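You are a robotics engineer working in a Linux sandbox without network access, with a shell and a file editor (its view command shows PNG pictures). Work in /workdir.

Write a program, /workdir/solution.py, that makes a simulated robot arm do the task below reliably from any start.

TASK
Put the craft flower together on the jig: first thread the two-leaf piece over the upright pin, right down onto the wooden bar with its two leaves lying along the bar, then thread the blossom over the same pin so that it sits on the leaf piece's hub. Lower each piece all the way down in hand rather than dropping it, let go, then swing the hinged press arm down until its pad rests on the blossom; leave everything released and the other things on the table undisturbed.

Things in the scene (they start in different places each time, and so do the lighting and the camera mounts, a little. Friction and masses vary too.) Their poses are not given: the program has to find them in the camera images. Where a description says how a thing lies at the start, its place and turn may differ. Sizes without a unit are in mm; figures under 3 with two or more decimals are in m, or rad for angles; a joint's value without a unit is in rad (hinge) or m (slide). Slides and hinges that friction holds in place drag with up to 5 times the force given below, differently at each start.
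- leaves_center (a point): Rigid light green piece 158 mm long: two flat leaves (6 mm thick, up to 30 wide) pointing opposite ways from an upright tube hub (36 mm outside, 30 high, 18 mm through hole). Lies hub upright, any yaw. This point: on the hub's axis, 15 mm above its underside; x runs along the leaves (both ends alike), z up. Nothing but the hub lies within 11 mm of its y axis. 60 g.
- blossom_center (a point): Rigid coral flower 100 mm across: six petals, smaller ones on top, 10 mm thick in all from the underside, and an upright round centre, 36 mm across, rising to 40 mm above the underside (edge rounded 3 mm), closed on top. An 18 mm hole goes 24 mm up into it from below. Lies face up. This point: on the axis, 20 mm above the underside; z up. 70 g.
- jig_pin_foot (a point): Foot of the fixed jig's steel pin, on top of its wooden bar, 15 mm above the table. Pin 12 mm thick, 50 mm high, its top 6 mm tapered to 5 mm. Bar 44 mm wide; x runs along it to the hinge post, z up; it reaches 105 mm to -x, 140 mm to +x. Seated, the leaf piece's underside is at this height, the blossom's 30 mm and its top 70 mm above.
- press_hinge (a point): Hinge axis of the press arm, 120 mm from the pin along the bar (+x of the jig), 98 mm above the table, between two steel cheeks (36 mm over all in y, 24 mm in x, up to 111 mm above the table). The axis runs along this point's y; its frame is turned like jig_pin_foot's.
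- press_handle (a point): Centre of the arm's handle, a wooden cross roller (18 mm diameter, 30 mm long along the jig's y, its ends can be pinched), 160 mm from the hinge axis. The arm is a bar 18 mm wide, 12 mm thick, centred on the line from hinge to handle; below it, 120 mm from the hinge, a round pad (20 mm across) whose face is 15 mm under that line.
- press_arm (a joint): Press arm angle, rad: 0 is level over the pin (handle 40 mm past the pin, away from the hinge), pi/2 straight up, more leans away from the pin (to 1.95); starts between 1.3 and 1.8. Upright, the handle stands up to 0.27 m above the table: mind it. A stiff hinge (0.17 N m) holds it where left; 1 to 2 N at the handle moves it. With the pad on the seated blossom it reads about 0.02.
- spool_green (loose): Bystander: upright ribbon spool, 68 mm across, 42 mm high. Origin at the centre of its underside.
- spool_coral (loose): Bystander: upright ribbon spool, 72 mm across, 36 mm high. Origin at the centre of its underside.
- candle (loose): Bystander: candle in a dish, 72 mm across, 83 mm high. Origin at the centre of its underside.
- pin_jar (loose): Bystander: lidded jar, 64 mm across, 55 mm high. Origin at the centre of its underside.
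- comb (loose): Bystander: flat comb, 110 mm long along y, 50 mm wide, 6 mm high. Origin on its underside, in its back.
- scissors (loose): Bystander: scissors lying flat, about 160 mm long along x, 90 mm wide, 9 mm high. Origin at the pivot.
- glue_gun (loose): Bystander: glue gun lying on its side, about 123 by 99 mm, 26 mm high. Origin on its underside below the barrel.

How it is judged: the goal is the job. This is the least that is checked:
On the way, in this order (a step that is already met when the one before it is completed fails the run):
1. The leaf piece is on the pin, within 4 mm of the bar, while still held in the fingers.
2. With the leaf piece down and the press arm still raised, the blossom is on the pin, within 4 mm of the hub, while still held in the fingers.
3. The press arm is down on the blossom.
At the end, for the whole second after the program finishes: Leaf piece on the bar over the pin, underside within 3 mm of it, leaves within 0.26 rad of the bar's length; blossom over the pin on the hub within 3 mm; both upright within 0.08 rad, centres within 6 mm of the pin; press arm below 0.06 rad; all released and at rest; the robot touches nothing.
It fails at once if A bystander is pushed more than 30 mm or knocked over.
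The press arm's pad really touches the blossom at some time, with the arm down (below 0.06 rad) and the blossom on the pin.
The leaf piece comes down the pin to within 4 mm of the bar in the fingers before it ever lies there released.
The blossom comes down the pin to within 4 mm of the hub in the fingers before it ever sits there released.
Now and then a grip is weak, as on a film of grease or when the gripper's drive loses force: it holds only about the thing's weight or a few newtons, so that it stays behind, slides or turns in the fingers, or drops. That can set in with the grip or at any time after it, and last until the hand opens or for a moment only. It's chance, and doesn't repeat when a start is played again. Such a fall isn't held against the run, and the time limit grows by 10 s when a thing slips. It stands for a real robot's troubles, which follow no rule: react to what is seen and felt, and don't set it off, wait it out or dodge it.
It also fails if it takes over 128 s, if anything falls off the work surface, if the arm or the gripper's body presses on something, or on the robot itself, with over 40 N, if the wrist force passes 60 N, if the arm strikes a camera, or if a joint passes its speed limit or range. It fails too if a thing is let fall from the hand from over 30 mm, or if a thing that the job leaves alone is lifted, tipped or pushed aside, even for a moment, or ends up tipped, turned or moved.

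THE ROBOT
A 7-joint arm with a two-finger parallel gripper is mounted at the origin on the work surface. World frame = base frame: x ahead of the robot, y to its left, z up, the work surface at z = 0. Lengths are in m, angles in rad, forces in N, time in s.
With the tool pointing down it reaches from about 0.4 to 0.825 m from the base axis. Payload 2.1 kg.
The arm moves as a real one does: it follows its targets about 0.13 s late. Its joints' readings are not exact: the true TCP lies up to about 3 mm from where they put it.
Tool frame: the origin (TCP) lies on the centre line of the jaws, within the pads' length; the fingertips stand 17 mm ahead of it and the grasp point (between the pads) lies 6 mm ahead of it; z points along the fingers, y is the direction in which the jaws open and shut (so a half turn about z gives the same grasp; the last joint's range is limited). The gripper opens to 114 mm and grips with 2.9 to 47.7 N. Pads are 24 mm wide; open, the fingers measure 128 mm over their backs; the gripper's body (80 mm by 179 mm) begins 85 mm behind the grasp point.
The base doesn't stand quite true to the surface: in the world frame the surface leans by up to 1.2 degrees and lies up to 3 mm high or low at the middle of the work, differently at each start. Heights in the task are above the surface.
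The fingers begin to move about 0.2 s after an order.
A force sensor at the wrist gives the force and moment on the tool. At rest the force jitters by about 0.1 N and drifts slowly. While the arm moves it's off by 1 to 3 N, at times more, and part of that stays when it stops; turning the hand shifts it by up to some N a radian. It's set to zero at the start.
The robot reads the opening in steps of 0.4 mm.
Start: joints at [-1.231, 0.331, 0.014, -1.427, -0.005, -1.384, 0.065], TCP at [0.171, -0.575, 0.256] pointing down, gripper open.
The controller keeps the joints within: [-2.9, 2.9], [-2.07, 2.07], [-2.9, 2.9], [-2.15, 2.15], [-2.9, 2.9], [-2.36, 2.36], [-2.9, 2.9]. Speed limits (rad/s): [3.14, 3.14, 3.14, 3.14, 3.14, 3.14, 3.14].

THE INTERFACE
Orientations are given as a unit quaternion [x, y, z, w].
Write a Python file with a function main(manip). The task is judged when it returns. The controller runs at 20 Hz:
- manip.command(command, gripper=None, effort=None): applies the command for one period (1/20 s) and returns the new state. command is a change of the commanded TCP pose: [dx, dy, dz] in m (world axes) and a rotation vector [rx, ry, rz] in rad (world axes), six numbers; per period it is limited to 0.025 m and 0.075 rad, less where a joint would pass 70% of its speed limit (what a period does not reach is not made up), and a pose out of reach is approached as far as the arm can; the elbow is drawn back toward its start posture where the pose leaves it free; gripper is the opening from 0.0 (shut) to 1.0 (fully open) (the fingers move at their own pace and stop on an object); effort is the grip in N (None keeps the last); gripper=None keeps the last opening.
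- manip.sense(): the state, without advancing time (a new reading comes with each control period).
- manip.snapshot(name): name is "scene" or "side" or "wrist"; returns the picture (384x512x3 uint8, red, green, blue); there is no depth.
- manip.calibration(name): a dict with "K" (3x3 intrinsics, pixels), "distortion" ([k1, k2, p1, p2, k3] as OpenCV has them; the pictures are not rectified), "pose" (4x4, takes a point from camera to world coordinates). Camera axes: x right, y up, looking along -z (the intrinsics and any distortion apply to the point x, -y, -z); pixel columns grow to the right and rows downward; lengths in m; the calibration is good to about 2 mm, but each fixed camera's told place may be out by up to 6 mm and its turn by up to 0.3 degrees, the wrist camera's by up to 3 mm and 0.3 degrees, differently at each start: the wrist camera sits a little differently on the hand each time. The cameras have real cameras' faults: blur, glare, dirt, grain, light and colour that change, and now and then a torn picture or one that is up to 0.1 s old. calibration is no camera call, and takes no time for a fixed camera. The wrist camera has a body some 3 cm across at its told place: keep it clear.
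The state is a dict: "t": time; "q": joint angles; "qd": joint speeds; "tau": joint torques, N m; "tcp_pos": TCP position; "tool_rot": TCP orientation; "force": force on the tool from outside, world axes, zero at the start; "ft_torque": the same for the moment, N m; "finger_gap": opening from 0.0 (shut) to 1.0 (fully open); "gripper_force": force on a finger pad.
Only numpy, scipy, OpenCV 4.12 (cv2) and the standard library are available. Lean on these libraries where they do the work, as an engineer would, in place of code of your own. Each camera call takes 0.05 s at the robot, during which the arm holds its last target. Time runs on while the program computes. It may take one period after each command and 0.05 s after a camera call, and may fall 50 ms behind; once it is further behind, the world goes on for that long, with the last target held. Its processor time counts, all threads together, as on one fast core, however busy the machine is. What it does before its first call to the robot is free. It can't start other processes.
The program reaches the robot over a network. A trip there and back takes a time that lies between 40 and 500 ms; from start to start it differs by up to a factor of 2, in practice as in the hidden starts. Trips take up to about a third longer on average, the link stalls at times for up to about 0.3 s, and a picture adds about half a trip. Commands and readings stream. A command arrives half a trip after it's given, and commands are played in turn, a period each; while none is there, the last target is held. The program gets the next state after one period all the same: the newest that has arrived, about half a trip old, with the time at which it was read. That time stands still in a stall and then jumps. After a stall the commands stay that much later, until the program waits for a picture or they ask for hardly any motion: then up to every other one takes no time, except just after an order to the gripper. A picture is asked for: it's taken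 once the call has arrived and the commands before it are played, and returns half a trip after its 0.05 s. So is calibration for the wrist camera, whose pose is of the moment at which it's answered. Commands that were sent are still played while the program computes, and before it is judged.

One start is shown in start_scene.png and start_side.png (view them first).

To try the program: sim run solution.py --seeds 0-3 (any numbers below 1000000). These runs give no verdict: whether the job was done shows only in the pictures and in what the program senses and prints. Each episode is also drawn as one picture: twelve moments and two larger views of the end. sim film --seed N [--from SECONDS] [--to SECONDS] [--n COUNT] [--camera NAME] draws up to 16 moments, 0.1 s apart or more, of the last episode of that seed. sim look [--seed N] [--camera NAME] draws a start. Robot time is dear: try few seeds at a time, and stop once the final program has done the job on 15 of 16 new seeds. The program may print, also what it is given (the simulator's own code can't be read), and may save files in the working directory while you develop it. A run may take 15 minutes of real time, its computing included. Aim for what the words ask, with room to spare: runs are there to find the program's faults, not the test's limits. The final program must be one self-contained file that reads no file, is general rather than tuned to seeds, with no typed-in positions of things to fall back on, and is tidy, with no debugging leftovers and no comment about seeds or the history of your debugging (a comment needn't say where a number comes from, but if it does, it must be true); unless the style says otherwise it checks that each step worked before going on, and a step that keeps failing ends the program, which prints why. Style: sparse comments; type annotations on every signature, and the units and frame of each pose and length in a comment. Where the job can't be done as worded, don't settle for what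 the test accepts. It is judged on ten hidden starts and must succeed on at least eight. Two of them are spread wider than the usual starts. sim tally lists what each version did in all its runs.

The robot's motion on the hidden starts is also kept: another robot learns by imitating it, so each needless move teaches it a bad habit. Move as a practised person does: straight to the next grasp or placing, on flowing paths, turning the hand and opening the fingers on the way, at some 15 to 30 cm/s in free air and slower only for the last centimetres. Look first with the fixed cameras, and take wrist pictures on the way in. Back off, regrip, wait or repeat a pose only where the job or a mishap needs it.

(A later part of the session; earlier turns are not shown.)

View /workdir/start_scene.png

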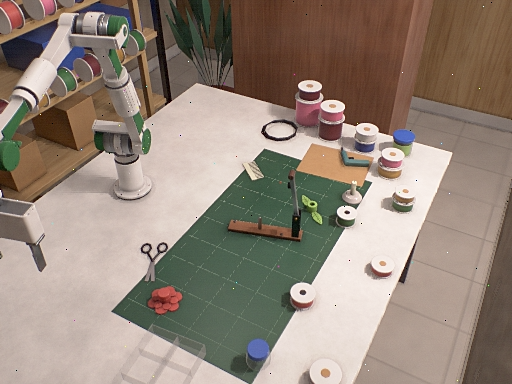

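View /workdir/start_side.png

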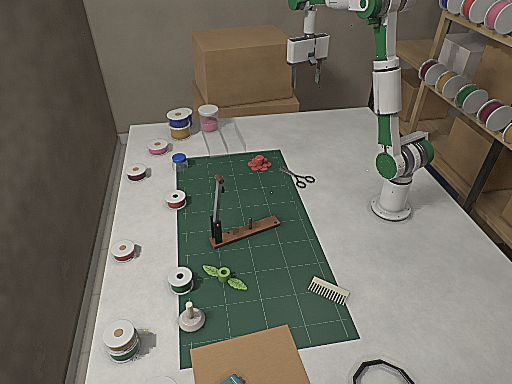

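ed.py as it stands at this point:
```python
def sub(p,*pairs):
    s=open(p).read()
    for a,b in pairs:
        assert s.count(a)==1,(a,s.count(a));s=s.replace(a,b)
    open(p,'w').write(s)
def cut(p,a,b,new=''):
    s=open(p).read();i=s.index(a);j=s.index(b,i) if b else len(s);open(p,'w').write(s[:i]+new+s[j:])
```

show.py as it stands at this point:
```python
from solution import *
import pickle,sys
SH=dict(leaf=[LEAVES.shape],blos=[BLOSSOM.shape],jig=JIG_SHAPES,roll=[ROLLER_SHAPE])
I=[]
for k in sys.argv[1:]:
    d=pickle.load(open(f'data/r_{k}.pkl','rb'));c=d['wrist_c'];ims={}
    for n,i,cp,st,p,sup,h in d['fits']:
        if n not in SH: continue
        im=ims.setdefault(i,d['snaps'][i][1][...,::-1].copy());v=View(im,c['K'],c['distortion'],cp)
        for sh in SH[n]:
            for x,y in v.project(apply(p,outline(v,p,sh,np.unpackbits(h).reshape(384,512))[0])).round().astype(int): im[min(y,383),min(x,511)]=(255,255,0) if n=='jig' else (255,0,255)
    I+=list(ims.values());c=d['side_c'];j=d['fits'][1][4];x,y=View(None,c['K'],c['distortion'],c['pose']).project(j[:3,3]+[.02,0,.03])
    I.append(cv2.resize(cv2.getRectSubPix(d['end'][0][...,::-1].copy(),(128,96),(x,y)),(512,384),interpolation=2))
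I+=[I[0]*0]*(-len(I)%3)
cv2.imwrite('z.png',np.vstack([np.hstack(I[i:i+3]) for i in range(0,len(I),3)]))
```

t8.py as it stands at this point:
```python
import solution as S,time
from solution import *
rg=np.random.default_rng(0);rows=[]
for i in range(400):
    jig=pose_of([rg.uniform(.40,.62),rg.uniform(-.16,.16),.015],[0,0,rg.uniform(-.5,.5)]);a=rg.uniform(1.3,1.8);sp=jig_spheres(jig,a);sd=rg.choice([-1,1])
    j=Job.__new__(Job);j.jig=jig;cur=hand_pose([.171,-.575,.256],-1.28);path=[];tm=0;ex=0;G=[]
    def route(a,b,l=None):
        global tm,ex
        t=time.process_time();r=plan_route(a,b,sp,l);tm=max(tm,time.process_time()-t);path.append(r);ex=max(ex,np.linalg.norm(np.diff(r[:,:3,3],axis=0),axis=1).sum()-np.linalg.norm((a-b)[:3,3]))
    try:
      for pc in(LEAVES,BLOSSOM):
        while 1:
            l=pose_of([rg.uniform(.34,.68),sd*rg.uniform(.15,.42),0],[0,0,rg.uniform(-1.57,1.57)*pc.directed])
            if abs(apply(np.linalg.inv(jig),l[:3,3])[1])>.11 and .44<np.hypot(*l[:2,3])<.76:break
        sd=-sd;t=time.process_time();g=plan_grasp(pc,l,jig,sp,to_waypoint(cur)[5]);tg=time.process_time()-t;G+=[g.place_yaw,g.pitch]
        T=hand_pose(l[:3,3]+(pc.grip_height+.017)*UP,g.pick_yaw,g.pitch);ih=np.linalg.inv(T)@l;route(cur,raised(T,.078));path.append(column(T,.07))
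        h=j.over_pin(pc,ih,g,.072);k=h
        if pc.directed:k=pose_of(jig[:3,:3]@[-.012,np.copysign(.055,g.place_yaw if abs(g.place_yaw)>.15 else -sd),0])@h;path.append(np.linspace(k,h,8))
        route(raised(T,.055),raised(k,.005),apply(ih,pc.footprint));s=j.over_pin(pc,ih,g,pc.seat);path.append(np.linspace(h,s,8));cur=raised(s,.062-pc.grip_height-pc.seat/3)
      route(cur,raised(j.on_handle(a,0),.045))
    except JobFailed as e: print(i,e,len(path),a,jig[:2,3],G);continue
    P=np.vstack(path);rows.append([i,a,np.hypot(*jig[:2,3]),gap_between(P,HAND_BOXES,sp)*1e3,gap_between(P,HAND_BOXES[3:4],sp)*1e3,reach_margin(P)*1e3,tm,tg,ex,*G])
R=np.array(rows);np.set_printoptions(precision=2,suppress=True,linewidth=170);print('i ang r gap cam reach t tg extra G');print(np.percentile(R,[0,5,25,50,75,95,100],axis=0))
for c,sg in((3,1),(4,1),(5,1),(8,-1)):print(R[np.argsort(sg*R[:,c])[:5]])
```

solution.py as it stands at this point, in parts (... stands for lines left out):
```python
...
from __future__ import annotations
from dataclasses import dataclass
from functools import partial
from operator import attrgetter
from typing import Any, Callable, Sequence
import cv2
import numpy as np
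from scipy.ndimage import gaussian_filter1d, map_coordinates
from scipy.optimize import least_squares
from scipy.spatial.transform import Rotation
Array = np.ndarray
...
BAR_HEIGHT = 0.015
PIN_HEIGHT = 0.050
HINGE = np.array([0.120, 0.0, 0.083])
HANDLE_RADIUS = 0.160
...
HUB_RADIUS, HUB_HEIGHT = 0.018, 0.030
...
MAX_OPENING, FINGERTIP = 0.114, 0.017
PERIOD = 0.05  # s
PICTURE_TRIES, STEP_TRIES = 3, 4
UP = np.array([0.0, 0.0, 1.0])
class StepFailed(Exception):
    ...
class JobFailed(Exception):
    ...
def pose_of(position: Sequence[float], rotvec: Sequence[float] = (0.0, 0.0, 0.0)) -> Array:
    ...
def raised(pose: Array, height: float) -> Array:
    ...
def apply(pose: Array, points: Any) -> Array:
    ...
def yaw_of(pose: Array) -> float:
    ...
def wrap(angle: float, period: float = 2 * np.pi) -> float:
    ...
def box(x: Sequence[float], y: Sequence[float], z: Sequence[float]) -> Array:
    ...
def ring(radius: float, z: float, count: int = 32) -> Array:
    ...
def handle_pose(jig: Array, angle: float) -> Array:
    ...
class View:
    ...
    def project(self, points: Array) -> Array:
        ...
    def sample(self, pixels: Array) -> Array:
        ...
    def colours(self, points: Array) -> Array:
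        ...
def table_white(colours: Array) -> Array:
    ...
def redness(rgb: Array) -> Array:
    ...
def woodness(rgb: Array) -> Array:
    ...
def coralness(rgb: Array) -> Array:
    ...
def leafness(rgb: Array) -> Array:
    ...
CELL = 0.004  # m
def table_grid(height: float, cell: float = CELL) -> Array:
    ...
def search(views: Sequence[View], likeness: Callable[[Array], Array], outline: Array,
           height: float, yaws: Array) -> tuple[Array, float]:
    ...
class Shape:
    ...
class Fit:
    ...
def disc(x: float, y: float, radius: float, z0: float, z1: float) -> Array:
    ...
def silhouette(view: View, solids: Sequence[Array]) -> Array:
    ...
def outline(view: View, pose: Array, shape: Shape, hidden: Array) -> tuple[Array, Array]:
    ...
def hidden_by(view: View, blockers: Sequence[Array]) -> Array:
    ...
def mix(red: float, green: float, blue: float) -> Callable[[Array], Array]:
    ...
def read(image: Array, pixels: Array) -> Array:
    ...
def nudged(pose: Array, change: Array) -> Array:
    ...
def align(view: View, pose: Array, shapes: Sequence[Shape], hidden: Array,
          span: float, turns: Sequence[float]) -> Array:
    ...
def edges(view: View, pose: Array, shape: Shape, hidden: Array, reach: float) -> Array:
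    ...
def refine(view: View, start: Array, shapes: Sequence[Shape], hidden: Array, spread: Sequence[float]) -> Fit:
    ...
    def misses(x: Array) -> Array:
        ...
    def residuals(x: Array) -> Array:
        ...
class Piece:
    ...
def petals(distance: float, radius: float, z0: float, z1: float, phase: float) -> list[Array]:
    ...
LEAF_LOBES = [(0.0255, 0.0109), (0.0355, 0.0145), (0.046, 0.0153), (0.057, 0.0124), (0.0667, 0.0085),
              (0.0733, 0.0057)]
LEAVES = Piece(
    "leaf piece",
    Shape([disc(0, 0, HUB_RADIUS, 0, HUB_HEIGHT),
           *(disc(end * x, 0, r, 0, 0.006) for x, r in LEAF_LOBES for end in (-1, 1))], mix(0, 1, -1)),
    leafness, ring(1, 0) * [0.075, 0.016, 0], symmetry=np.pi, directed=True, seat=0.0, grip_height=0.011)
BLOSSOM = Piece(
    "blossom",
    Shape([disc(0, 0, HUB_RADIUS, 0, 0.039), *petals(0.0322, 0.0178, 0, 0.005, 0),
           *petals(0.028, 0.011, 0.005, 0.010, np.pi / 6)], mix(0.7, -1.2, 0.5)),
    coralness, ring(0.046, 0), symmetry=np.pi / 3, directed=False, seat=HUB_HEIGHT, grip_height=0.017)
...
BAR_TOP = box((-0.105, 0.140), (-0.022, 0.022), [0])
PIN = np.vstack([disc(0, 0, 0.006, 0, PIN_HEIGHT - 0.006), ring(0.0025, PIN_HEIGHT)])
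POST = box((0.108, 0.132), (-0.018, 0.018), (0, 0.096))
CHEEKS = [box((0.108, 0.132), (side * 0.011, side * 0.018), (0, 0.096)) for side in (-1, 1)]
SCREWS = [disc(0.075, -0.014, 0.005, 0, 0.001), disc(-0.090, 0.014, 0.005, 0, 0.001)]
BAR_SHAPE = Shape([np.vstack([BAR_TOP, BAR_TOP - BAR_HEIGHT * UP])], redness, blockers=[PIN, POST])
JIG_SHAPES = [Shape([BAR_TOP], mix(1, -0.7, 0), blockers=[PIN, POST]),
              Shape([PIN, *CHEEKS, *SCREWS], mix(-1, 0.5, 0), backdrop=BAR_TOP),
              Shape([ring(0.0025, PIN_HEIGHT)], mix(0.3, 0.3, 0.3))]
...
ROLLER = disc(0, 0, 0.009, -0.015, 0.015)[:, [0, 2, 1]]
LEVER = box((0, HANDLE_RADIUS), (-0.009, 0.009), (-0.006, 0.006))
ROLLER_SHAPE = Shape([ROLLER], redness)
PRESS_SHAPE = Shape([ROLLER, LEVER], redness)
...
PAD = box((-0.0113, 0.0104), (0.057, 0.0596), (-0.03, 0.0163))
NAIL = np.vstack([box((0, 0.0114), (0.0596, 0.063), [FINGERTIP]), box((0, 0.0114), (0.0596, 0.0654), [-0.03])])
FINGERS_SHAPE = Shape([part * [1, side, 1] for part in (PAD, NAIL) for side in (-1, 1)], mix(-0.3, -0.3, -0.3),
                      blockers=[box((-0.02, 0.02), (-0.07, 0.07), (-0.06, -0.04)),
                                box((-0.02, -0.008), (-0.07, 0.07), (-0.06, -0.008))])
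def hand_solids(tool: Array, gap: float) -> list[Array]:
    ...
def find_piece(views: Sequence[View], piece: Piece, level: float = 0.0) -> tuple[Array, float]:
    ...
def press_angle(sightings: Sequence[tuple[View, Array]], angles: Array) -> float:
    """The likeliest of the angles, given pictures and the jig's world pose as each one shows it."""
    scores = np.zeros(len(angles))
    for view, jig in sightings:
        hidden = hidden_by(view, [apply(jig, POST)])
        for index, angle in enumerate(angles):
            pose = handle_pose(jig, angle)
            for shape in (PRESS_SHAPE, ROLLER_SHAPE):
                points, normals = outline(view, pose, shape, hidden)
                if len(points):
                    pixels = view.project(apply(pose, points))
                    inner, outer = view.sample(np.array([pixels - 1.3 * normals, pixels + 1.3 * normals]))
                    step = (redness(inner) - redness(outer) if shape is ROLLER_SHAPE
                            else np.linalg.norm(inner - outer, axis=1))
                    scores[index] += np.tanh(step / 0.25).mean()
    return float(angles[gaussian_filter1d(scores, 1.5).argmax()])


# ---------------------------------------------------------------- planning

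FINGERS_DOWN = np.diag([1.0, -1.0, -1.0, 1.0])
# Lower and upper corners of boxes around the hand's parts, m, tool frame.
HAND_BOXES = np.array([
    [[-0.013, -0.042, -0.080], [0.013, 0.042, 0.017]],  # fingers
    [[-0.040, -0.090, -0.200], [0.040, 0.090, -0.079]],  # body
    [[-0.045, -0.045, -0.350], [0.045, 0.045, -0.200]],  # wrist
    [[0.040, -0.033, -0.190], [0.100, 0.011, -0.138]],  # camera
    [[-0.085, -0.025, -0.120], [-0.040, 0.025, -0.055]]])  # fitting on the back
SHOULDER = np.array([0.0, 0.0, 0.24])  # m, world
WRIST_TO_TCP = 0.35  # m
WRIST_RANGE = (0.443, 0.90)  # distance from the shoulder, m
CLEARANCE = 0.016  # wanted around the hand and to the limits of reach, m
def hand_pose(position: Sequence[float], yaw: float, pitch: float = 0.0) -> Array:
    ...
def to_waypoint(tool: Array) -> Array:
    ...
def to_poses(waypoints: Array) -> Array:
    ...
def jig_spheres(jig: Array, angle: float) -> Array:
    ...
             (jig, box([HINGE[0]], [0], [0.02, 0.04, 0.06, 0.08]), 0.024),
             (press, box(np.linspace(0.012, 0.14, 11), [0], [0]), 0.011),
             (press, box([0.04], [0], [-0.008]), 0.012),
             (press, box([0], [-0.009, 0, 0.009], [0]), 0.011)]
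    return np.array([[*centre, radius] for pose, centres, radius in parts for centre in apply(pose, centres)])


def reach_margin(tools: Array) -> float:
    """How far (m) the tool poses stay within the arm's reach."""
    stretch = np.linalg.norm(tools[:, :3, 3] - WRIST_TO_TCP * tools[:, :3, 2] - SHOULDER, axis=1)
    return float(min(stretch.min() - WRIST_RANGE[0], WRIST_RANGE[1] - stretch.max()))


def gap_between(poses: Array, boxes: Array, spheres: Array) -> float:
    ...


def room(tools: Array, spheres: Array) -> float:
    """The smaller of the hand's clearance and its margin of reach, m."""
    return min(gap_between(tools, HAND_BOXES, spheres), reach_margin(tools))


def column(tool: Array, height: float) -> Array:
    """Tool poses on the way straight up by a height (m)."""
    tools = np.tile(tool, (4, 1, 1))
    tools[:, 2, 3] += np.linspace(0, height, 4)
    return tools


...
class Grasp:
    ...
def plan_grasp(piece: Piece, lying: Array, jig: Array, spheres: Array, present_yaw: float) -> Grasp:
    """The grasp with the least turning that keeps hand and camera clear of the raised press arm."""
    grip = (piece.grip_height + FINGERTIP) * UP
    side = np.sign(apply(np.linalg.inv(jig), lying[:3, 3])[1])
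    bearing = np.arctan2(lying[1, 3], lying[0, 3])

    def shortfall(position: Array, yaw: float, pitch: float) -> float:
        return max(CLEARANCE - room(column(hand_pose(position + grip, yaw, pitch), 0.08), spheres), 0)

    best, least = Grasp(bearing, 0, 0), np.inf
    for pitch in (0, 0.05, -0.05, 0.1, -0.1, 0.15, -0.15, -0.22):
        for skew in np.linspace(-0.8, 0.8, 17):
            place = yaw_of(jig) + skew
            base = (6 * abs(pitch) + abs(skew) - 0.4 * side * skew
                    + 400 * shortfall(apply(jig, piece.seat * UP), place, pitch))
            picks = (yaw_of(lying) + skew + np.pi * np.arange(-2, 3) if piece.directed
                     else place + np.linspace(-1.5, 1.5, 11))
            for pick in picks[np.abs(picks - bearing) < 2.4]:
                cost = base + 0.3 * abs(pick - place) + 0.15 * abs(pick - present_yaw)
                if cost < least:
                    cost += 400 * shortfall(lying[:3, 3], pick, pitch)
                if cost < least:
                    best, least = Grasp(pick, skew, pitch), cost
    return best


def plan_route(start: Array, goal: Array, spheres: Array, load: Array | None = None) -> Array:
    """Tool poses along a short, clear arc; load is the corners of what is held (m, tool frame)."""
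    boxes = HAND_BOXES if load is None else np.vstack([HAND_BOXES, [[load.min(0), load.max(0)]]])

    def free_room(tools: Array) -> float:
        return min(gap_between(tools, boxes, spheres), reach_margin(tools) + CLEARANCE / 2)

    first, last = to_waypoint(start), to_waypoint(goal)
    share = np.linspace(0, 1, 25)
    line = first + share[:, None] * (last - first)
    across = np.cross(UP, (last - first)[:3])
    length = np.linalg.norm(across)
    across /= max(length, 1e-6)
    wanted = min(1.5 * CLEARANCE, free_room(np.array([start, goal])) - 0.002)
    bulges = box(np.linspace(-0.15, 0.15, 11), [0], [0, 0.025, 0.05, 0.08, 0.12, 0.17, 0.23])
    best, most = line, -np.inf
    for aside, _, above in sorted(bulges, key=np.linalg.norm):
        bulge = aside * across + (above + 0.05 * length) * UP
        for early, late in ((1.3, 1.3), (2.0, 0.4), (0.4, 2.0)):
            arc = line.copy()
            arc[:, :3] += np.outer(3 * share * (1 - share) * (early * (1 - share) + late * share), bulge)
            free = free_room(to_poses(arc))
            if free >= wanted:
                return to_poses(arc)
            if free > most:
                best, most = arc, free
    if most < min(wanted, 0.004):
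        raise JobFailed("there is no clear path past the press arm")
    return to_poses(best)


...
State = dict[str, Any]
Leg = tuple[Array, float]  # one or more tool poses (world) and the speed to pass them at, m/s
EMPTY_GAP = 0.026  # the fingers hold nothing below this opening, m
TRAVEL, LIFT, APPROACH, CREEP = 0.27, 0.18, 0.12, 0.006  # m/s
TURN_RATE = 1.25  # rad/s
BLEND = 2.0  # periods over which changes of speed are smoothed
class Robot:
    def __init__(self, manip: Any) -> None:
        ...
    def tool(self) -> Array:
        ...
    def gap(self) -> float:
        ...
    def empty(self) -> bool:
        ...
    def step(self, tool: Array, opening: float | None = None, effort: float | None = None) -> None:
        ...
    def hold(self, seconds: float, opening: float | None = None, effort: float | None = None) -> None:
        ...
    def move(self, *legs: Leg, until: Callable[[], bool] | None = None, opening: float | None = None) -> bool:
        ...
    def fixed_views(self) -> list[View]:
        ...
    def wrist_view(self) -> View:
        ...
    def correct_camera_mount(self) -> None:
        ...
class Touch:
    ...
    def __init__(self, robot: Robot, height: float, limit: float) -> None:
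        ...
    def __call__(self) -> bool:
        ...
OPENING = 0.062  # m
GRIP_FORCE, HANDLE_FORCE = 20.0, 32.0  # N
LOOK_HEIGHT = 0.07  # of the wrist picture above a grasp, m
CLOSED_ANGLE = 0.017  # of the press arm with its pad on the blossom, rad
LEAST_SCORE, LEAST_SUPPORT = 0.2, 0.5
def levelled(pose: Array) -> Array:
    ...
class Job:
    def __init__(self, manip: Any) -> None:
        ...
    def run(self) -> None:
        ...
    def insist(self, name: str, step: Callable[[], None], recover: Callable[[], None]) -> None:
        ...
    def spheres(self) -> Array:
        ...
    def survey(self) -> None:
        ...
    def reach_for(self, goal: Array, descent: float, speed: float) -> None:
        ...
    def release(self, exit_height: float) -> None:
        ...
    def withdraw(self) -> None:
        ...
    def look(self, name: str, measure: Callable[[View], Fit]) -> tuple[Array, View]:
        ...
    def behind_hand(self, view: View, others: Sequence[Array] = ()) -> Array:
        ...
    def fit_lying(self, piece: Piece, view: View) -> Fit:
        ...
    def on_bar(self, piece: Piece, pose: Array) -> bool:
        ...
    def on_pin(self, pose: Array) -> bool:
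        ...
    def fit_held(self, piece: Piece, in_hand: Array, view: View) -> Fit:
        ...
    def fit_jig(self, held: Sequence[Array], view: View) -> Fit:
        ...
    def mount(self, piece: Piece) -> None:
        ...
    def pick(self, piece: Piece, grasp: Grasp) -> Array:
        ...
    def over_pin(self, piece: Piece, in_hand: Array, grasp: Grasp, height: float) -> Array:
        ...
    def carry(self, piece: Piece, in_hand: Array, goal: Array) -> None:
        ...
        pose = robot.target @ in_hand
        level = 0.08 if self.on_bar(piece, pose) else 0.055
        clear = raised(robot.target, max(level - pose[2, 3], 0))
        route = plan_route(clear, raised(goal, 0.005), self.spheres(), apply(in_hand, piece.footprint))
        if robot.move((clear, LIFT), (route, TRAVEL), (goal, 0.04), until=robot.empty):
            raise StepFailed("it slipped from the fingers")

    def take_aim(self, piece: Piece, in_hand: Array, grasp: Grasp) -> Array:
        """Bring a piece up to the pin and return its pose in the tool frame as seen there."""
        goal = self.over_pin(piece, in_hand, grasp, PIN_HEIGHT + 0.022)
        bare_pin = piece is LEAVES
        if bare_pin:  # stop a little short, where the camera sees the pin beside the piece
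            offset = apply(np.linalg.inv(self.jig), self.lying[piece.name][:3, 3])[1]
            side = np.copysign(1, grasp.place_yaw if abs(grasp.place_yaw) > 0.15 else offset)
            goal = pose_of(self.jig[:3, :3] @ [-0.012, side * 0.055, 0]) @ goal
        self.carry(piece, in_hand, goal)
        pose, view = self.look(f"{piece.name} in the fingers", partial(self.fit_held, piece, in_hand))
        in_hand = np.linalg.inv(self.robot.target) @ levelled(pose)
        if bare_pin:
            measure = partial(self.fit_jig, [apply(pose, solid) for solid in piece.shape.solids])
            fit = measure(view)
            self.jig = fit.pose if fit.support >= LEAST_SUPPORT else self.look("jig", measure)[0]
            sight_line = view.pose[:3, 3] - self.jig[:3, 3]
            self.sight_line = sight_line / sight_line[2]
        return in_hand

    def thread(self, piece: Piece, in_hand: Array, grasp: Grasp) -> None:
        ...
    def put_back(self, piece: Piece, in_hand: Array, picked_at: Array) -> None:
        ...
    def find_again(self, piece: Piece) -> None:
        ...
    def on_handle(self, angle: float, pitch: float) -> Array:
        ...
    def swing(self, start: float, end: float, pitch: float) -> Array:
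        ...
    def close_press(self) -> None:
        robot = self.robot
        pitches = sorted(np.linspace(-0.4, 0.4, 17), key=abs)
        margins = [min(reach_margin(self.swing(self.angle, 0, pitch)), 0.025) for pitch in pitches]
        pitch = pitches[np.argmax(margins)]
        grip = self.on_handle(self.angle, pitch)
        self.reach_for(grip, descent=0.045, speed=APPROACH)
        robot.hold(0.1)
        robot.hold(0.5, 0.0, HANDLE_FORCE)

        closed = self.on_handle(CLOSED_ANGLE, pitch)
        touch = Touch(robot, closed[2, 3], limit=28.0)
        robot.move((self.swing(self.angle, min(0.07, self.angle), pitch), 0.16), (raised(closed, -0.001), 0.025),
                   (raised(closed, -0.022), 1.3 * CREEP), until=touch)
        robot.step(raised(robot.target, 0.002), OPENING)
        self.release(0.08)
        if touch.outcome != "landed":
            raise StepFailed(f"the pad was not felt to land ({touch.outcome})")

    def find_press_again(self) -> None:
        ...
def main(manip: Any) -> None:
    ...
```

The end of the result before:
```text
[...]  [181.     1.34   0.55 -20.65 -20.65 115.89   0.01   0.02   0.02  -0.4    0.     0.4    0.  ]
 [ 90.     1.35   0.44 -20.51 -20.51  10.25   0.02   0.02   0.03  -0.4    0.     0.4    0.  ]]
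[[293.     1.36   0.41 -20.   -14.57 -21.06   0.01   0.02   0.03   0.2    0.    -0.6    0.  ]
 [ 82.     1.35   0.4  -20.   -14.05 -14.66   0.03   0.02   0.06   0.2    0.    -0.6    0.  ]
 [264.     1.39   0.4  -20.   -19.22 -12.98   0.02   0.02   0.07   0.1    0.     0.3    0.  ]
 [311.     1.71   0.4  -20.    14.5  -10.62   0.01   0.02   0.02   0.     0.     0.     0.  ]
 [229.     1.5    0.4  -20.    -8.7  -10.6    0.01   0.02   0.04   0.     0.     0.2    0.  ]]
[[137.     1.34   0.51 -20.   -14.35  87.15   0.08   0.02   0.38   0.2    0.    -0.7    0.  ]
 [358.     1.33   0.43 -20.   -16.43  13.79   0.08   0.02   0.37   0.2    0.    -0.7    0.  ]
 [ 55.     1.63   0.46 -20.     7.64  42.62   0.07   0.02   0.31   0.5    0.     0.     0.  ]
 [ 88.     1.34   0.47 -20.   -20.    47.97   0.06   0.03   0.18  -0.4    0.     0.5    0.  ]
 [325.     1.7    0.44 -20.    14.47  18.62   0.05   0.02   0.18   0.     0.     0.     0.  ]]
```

```bash
cd /workdir; python3 - <<'E'
from ed import *
p='src/e_plan.py'
cut(p,'def reach_margin','def column','''def reach_margins(tools: Array) -> Array:
    """How far (m) each tool pose lies within the arm's reach."""
    stretch = np.linalg.norm(tools[:, :3, 3] - WRIST_TO_TCP * tools[:, :3, 2] - SHOULDER, axis=1)
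    return np.minimum(stretch - WRIST_RANGE[0], WRIST_RANGE[1] - stretch)


def gaps(poses: Array, boxes: Array, spheres: Array) -> Array:
    """Distance (m) to the nearest sphere (world), for each pose and each box (own frame)."""
    local = (spheres[:, :3] - poses[:, None, :3, 3]) @ poses[:, :3, :3]
    outside = np.maximum(boxes[:, 0] - local[:, :, None], local[:, :, None] - boxes[:, 1])
    distance = np.linalg.norm(np.maximum(outside, 0), axis=-1) + np.minimum(outside.max(-1), 0)
    return (distance - spheres[:, 3:]).min(1)


''')
sub(p,('''        return max(CLEARANCE - room(column(hand_pose(position + grip, yaw, pitch), 0.08), spheres), 0)
''','''        tools = column(hand_pose(position + grip, yaw, pitch), 0.08)
        margins = np.append(gaps(tools, HAND_BOXES[1:], spheres).min(0), reach_margins(tools).min())
        return float(np.linalg.norm(np.maximum(CLEARANCE - margins, 0)))
'''),('''    def free_room(tools: Array) -> float:
        return min(gap_between(tools, boxes, spheres), reach_margin(tools) + CLEARANCE / 2)''','''    def margins(tools: Array) -> Array:
        return np.column_stack([gaps(tools, boxes, spheres), reach_margins(tools) + CLEARANCE])'''),
('''    wanted = min(1.5 * CLEARANCE, free_room(np.array([start, goal])) - 0.002)
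''','''    at_start, at_goal = margins(np.array([start, goal])) - 0.003
    growth = 0.08 * length * share[:, None]
    wanted = np.minimum(1.5 * CLEARANCE, np.minimum(at_start + growth, at_goal + growth[::-1]))
'''))
cut(p,'    best, most = line','# ------','''    best, most = None, -CLEARANCE / 2
    for aside, _, above in sorted(bulges, key=np.linalg.norm):
        bulge = aside * across + (above + 0.05 * length) * UP
        for early, late, haste in ((1.3, 1.3, 0), (2.0, 0.4, 0), (0.4, 2.0, 0), (2.0, 0.4, -1), (0.4, 2.0, 1)):
            arc = line.copy()
            arc[:, :3] += np.outer(3 * share * (1 - share) * (early * (1 - share) + late * share), bulge)
            arc[:, 3:] += np.outer(haste * share * (1 - share), (last - first)[3:])
            tools = to_poses(arc)
            spare = (margins(tools) - wanted).min()
            if spare >= 0:
                return tools
            if spare > most:
                best, most = tools, spare
    if best is None:
        raise JobFailed("there is no clear path past the press arm")
    return best


''')
sub('src/f_job.py',('reach_margin(self.swing(self.angle, 0, pitch))','reach_margins(self.swing(self.angle, 0, pitch)).min()'))
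sub('t8.py',('gap_between(P,HAND_BOXES,sp)','gaps(P,HAND_BOXES[1:],sp).min()'),('gap_between(P,HAND_BOXES[3:4],sp)','gaps(P,HAND_BOXES[3:4],sp).min()'),('reach_margin(P)','reach_margins(P).min()'))
E
cat src/*.py > solution.py; cat solution.py harness.py > dev.py; OPENBLAS_NUM_THREADS=1 python3 t8.py
```

```text
20 there is no clear path past the press arm 5 1.3463727377616905 [0.50127817 0.00239036] [np.float64(0.6000000000000001), 0.05, np.float64(0.6000000000000001), 0.05]
66 there is no clear path past the press arm 5 1.3618526274797387 [0.40756953 0.15585067] [np.float64(0.6000000000000001), 0, np.float64(0.6000000000000001), 0]
i ang r gap cam reach t tg extra G
[[  0.     1.3    0.4   -2.1    2.58  -0.52   0.01   0.02   0.02  -0.8   -0.1   -0.7   -0.05]
 [ 20.7    1.32   0.42   1.42  14.44   9.07   0.01   0.02   0.02  -0.7   -0.05  -0.7    0.  ]
 [101.25   1.42   0.46   7.91  16.64  18.85   0.02   0.02   0.04   0.     0.     0.     0.  ]
 [200.5    1.54   0.52  16.67  18.25  37.83   0.03   0.02   0.04   0.4    0.     0.4    0.  ]
 [299.75   1.68   0.57  19.    20.03  62.48   0.05   0.02   0.08   0.5    0.     0.5    0.  ]
 [379.15   1.78   0.61  23.63  24.37  95.2    0.11   0.02   0.21   0.6    0.05   0.6    0.05]
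 [399.     1.8    0.63  27.41  27.41 126.03   0.17   0.03   0.43   0.7    0.15   0.7    0.15]]
[[282.     1.3    0.56  -2.1   21.33  62.49   0.04   0.02   0.08   0.7    0.1    0.7    0.15]
 [101.     1.3    0.57  -2.1   19.49  81.15   0.04   0.02   0.08   0.7    0.1    0.7    0.15]
 [192.     1.31   0.48  -2.01  20.21  17.02   0.07   0.02   0.12   0.7    0.1    0.7    0.15]
 [131.     1.31   0.51  -1.98  21.44  17.82   0.11   0.02   0.17   0.7    0.1    0.7    0.15]
 [ 83.     1.31   0.52  -1.89  21.52  19.13   0.05   0.02   0.09   0.7    0.1    0.7    0.15]]
[[ 82.     1.35   0.4    2.58   2.58  -0.52   0.09   0.02   0.19   0.4   -0.05   0.5   -0.05]
 [234.     1.31   0.42   0.44   7.88   4.5    0.05   0.02   0.1    0.5    0.     0.6    0.  ]
 [389.     1.32   0.43   1.25   8.29  11.43   0.03   0.02   0.05   0.5    0.     0.6    0.05]
 [117.     1.32   0.44   1.92   8.63  16.39   0.04   0.02   0.06   0.5    0.     0.6    0.05]
 [144.     1.32   0.43   2.15   8.74  13.18   0.05   0.02   0.1    0.5    0.     0.6    0.05]]
[[ 82.     1.35   0.4    2.58   2.58  -0.52   0.09   0.02   0.19   0.4   -0.05   0.5   -0.05]
 [264.     1.39   0.4    6.15  13.89  -0.21   0.16   0.02   0.36   0.5   -0.05   0.5   -0.05]
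 [234.     1.31   0.42   0.44   7.88   4.5    0.05   0.02   0.1    0.5    0.     0.6    0.  ]
 [293.     1.36   0.41   1.77   9.97   6.16   0.1    0.02   0.25   0.5   -0.05   0.5   -0.05]
 [ 97.     1.37   0.42   2.39  18.7    7.84   0.07   0.02   0.11   0.6    0.     0.6    0.  ]]
[[320.     1.46   0.48   7.59   8.91  52.47   0.13   0.02   0.43  -0.7    0.     0.6    0.  ]
 [ 61.     1.53   0.52  20.3   20.3   91.15   0.13   0.02   0.41   0.5    0.    -0.7    0.  ]
 [ 84.     1.48   0.44  12.29  12.29  10.59   0.15   0.02   0.41   0.5    0.    -0.7    0.  ]
 [ 88.     1.34   0.47   4.05  17.39  37.82   0.15   0.02   0.41   0.6    0.05   0.6    0.05]
 [264.     1.39   0.4    6.15  13.89  -0.21   0.16   0.02   0.36   0.5   -0.05   0.5   -0.05]]
```

```bash
cd /workdir; python3 - <<'E'
from ed import *
sub('src/e_plan.py',('[[0.040, -0.033, -0.190], [0.100, 0.011, -0.138]]','[[0.040, -0.029, -0.190], [0.096, 0.007, -0.142]]'),
('(0, 0.05, -0.05, 0.1, -0.1, 0.15, -0.15, -0.22)','(0, 0.05, -0.05, 0.1, -0.1, 0.15, -0.15)'),
('(6 * abs(pitch)','(4 * abs(pitch)'),
('''        return float(np.linalg.norm(np.maximum(CLEARANCE - margins, 0)))''','''        return float(np.sum(np.maximum(1 - margins / CLEARANCE, 0) ** 2))'''),('+ 400 * shortfall(apply','+ 15 * shortfall(apply'),('+= 400 *','+= 15 *'))
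p='src/f_job.py'
cut(p,'    def take_aim','        pose, view = self.look(f','''    def aiming_pose(self, piece: Piece, in_hand: Array, grasp: Grasp) -> Array:
        """Tool pose (world) for the last picture before threading."""
        goal = self.over_pin(piece, in_hand, grasp, PIN_HEIGHT + 0.022)
        if piece is LEAVES:  # stop a little short, where the camera sees the pin beside the piece
            offset = apply(np.linalg.inv(self.jig), self.lying[piece.name][:3, 3])[1]
            aside = np.copysign(0.055, grasp.place_yaw if abs(grasp.place_yaw) > 0.15 else offset)
            goal = pose_of(self.jig[:3, :3] @ [-0.008 - aside * np.tan(grasp.place_yaw), aside, 0]) @ goal
        return next((tool for tool in column(goal, 0.04) if reach_margins(tool[None])[0] > 0.006), raised(goal, 0.05))

    def take_aim(self, piece: Piece, in_hand: Array, grasp: Grasp) -> Array:
        """Bring a piece up to the pin and return its pose in the tool frame as seen there."""
        self.carry(piece, in_hand, self.aiming_pose(piece, in_hand, grasp))
''')
sub(p,('if bare_pin:','if piece is LEAVES:'))
cut('t8.py','        if pc.directed:k=',';path.append(np.linspace(k,h','        j.lying={pc.name:l};k=j.aiming_pose(pc,ih,g)')
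sub('t8.py',("ex=max(ex,np.linalg.norm(np.diff(r[:,:3,3],axis=0),axis=1).sum()-np.linalg.norm((a-b)[:3,3]))","e=np.linalg.norm(np.diff(r[:,:3,3],axis=0),axis=1).sum()-np.linalg.norm((a-b)[:3,3]);ex=max(ex,e);EX.setdefault(len(path),[]).append(e)"),('rows=[]','rows=[];EX={}'))
open('t8.py','a').write("for k,v in EX.items():print(k,np.percentile(v,[50,75,90,97,100]))\n")
E
cat src/*.py > solution.py; cat solution.py harness.py > dev.py; OPENBLAS_NUM_THREADS=1 python3 t8.py
```

```text
20 there is no clear path past the press arm 5 1.3463727377616905 [0.50127817 0.00239036] [np.float64(0.5), 0.05, np.float64(0.5), 0]
66 there is no clear path past the press arm 5 1.3618526274797387 [0.40756953 0.15585067] [np.float64(0.5), 0, np.float64(0.5), 0]
298 there is no clear path past the press arm 8 1.4581529338223105 [0.42063175 0.08497807] [np.float64(0.5), -0.05, np.float64(-0.7000000000000001), 0]
i ang r gap cam reach t tg extra G
[[  0.     1.3    0.4    3.01   6.51  -2.69   0.01   0.01   0.02  -0.8   -0.1   -0.7   -0.05]
 [ 20.6    1.32   0.42  13.08  13.75   8.64   0.01   0.02   0.02  -0.7   -0.05  -0.7    0.  ]
 [101.     1.42   0.46  15.25  15.76  17.71   0.01   0.02   0.02   0.     0.     0.     0.  ]
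 [200.     1.54   0.52  16.76  17.24  35.69   0.03   0.02   0.05   0.     0.     0.     0.  ]
 [300.     1.68   0.57  19.2   19.53  62.77   0.04   0.02   0.07   0.5    0.     0.5    0.  ]
 [379.2    1.78   0.61  27.56  27.9   94.47   0.09   0.02   0.18   0.6    0.05   0.6    0.1 ]
 [399.     1.8    0.63  31.41  31.41 117.85   0.15   0.03   0.43   0.6    0.15   0.6    0.1 ]]
[[264.     1.39   0.4    3.01   9.28  12.18   0.15   0.02   0.36   0.4   -0.1    0.5   -0.05]
 [  5.     1.35   0.41   6.51   6.51  10.81   0.09   0.02   0.17   0.4   -0.05   0.5    0.  ]
 [ 82.     1.35   0.4    6.58   6.58  -0.52   0.08   0.02   0.19   0.4   -0.05   0.5   -0.05]
 [293.     1.36   0.41   7.56   7.56   6.25   0.09   0.02   0.19   0.4   -0.05   0.5   -0.05]
 [234.     1.31   0.42   8.85  11.88   4.5    0.05   0.02   0.1    0.5    0.     0.5    0.  ]]
[[  5.     1.35   0.41   6.51   6.51  10.81   0.09   0.02   0.17   0.4   -0.05   0.5    0.  ]
 [ 82.     1.35   0.4    6.58   6.58  -0.52   0.08   0.02   0.19   0.4   -0.05   0.5   -0.05]
 [293.     1.36   0.41   7.56   7.56   6.25   0.09   0.02   0.19   0.4   -0.05   0.5   -0.05]
 [264.     1.39   0.4    3.01   9.28  12.18   0.15   0.02   0.36   0.4   -0.1    0.5   -0.05]
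 [117.     1.32   0.44   9.95   9.95  -2.69   0.03   0.02   0.06  -0.8    0.15   0.6    0.05]]
[[117.     1.32   0.44   9.95   9.95  -2.69   0.03   0.02   0.06  -0.8    0.15   0.6    0.05]
 [ 82.     1.35   0.4    6.58   6.58  -0.52   0.08   0.02   0.19   0.4   -0.05   0.5   -0.05]
 [ 90.     1.35   0.44  13.99  13.99   0.99   0.03   0.02   0.05  -0.8    0.1    0.5    0.  ]
 [234.     1.31   0.42   8.85  11.88   4.5    0.05   0.02   0.1    0.5    0.     0.5    0.  ]
 [293.     1.36   0.41   7.56   7.56   6.25   0.09   0.02   0.19   0.4   -0.05   0.5   -0.05]]
[[320.     1.46   0.48  15.82  15.82  36.59   0.14   0.02   0.43  -0.7    0.     0.6    0.  ]
 [ 84.     1.48   0.44  13.53  13.53  11.8    0.15   0.01   0.41   0.4    0.    -0.7    0.  ]
 [ 88.     1.34   0.47  10.65  21.39  37.82   0.13   0.02   0.41   0.6    0.05   0.6    0.05]
 [374.     1.5    0.54  17.23  17.23  99.63   0.13   0.02   0.41  -0.7    0.     0.4    0.  ]
 [264.     1.39   0.4    3.01   9.28  12.18   0.15   0.02   0.36   0.4   -0.1    0.5   -0.05]]
1 [0.   0.01 0.01 0.03 0.16]
4 [0.   0.   0.01 0.03 0.17]
6 [0.01 0.05 0.12 0.2  0.43]
9 [0.01 0.03 0.05 0.1  0.41]
11 [0.04 0.05 0.06 0.08 0.08]
```

```bash
cd /workdir; python3 - <<'E'
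from ed import *
p='src/e_plan.py'
cut(p,'            spare = (margins','# ------','''            if (margins(tools) >= wanted).all():
                return tools
    line[:, 2] = spheres[:, 2].max() + 0.065  # no arc is clear: go over the top of the press arm
    return np.array([start, *to_poses(line), goal])


''')
sub(p,('    best, most = None, -CLEARANCE / 2\n',''),('0.12, 0.17, 0.23]','0.12, 0.17]'),('- 0.4 * side','- 0.6 * side'))
E
cat src/*.py > solution.py; cat solution.py harness.py > dev.py; OPENBLAS_NUM_THREADS=1 python3 t8.py | sed -n '1,4p;29,40p'
for s in 0 46 20; do sim run dev.py --seeds $s; done | tee out.txt; python3 show.py $(awk '/^ *log /{print $2}' out.txt)
```

View /workdir/z.png

```text
i ang r gap cam reach t tg extra G
[[  0.     1.3    0.4    3.01   6.51  -2.69   0.01   0.02   0.02  -0.8   -0.1   -0.7   -0.05]
 [ 19.95   1.32   0.42  13.19  13.75   8.59   0.01   0.02   0.02  -0.8   -0.05  -0.7    0.  ]
 [ 99.75   1.42   0.46  15.37  15.84  16.33   0.01   0.02   0.02  -0.5    0.     0.     0.  ]
1 [0.   0.01 0.01 0.03 0.27]
4 [0.   0.   0.01 0.02 0.17]
6 [0.01 0.05 0.12 0.2  0.44]
9 [0.01 0.03 0.06 0.13 0.43]
11 [0.04 0.05 0.06 0.08 0.08]
seed 0: ran (31.71 s, 0.42 s of it while the program computed)
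  peaks (forces smoothed over 0.04 s; joint_speed as a share of its limit): {'wrist_N': 31.72, 'joint_speed': 0.39}
  printed:
    angle 1.38
    2.0 fing [ 172.8 -571.2  251.5] yaw -1.28 lean 0.010 sup 0.99
    grasp pick -1.32 place -0.80 pitch 0.10 lying [ 480. -240.    0.] jig [442.   70.8  15. ]
    5.1 leaf [ 486.  -245.8    2.6] yaw -0.42 lean 0.007 sup 0.77
    9.2 leaf [365.6  39.2 136.3] yaw -0.34 lean 0.025 sup 0.85
    9.3 fing [447.4  69.2  16.4] yaw -0.32 lean 0.007 sup 0.81
    12.1 landed dz 2.5 [ 1.6 -2.5 11.6] drag 0.5
    grasp pick 0.18 place 0.50 pitch 0.00 lying [564. 300.   0.] jig [447.2  68.8  18.2]
    15.4 blos [564.9 296.9   6.6] yaw 0.91 lean 0.006 sup 0.96
    19.4 blos [447.9  71.7  89. ] yaw 0.91 lean 0.022 sup 0.91
    21.6 landed dz -1.1 [0.3 0.7 6.5] drag 0.8
    28.0 landed dz -6.2 [-7. -3. 11.] drag 4.2
    The flower is assembled and the press is closed.
    log 29110
seed 0 drawn, picture: /workdir/pics/film_10_0.png
1 run
seed 46: ran (30.12 s, 0.32 s of it while the program computed)
  peaks (forces smoothed over 0.04 s; joint_speed as a share of its limit): {'wrist_N': 21.89, 'joint_speed': 0.35}
  printed:
    angle 1.36
    1.6 fing [ 173.7 -576.4  255.1] yaw -1.28 lean 0.005 sup 1.00
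    grasp pick -1.59 place 0.50 pitch 0.00 lying [ 456. -360.    0.] jig [445.9 -60.1  15. ]
    4.1 leaf [ 4.608e+02 -3.549e+02  3.000e-01] yaw 0.96 lean 0.005 sup 0.88
    8.8 leaf [404.7  -9.3  86.8] yaw -3.08 lean 0.007 sup 0.75
    8.8 fing [441.8 -62.7  11.4] yaw 0.09 lean 0.007 sup 0.64
    11.6 landed dz -0.1 [0.6 0.5 6.8] drag -0.1
    grasp pick 0.69 place 0.60 pitch 0.00 lying [544. 196.   0.] jig [441.8 -62.8  11.3]
    14.7 blos [540.9 195.8  -3.3] yaw 0.72 lean 0.002 sup 0.97
    18.8 blos [440.8 -62.8  82. ] yaw 0.73 lean 0.013 sup 0.91
    20.6 landed dz 1.8 [-0.3  0.1  7.2] drag 0.3
    26.8 landed dz -6.4 [-5.4  6.7 10.1] drag 3.3
    The flower is assembled and the press is closed.
    log 75988
seed 46 drawn, picture: /workdir/pics/film_11_46.png
1 run
seed 20: ran (32.69 s, 0.29 s of it while the program computed)
  peaks (forces smoothed over 0.04 s; joint_speed as a share of its limit): {'wrist_N': 20.68, 'joint_speed': 0.35}
  printed:
    angle 1.36
    1.9 fing [ 174.1 -572.4  251.6] yaw -1.28 lean 0.010 sup 0.97
    grasp pick 0.67 place 0.50 pitch 0.00 lying [524. 192.   0.] jig [ 534.4 -107.1   15. ]
    6.4 leaf [514.  202.4  -1.3] yaw 0.18 lean 0.008 sup 0.81
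    10.4 leaf [495.5 -52.9  83. ] yaw 0.00 lean 0.006 sup 0.80
    10.4 fing [529.8 -98.4  19.2] yaw 0.02 lean 0.010 sup 0.82
    14.3 landed dz -6.5 [-0.4  1.   4.6] drag -0.7
    grasp pick 0.62 place 0.60 pitch 0.00 lying [ 444. -328.    0.] jig [ 529.3 -100.1   14.6]
    17.2 blos [ 438.9 -320.     2.8] yaw 0.04 lean 0.007 sup 0.97
    21.1 blos [ 528.3 -100.6   86.4] yaw 0.05 lean 0.017 sup 0.83
    23.1 landed dz 0.6 [-0.3  0.4  6. ] drag 0.2
    29.1 landed dz -6.7 [-6.3  3.4  8.5] drag 2.7
    The flower is assembled and the press is closed.
    log 07061
seed 20 drawn, picture: /workdir/pics/film_12_20.png
1 run
```

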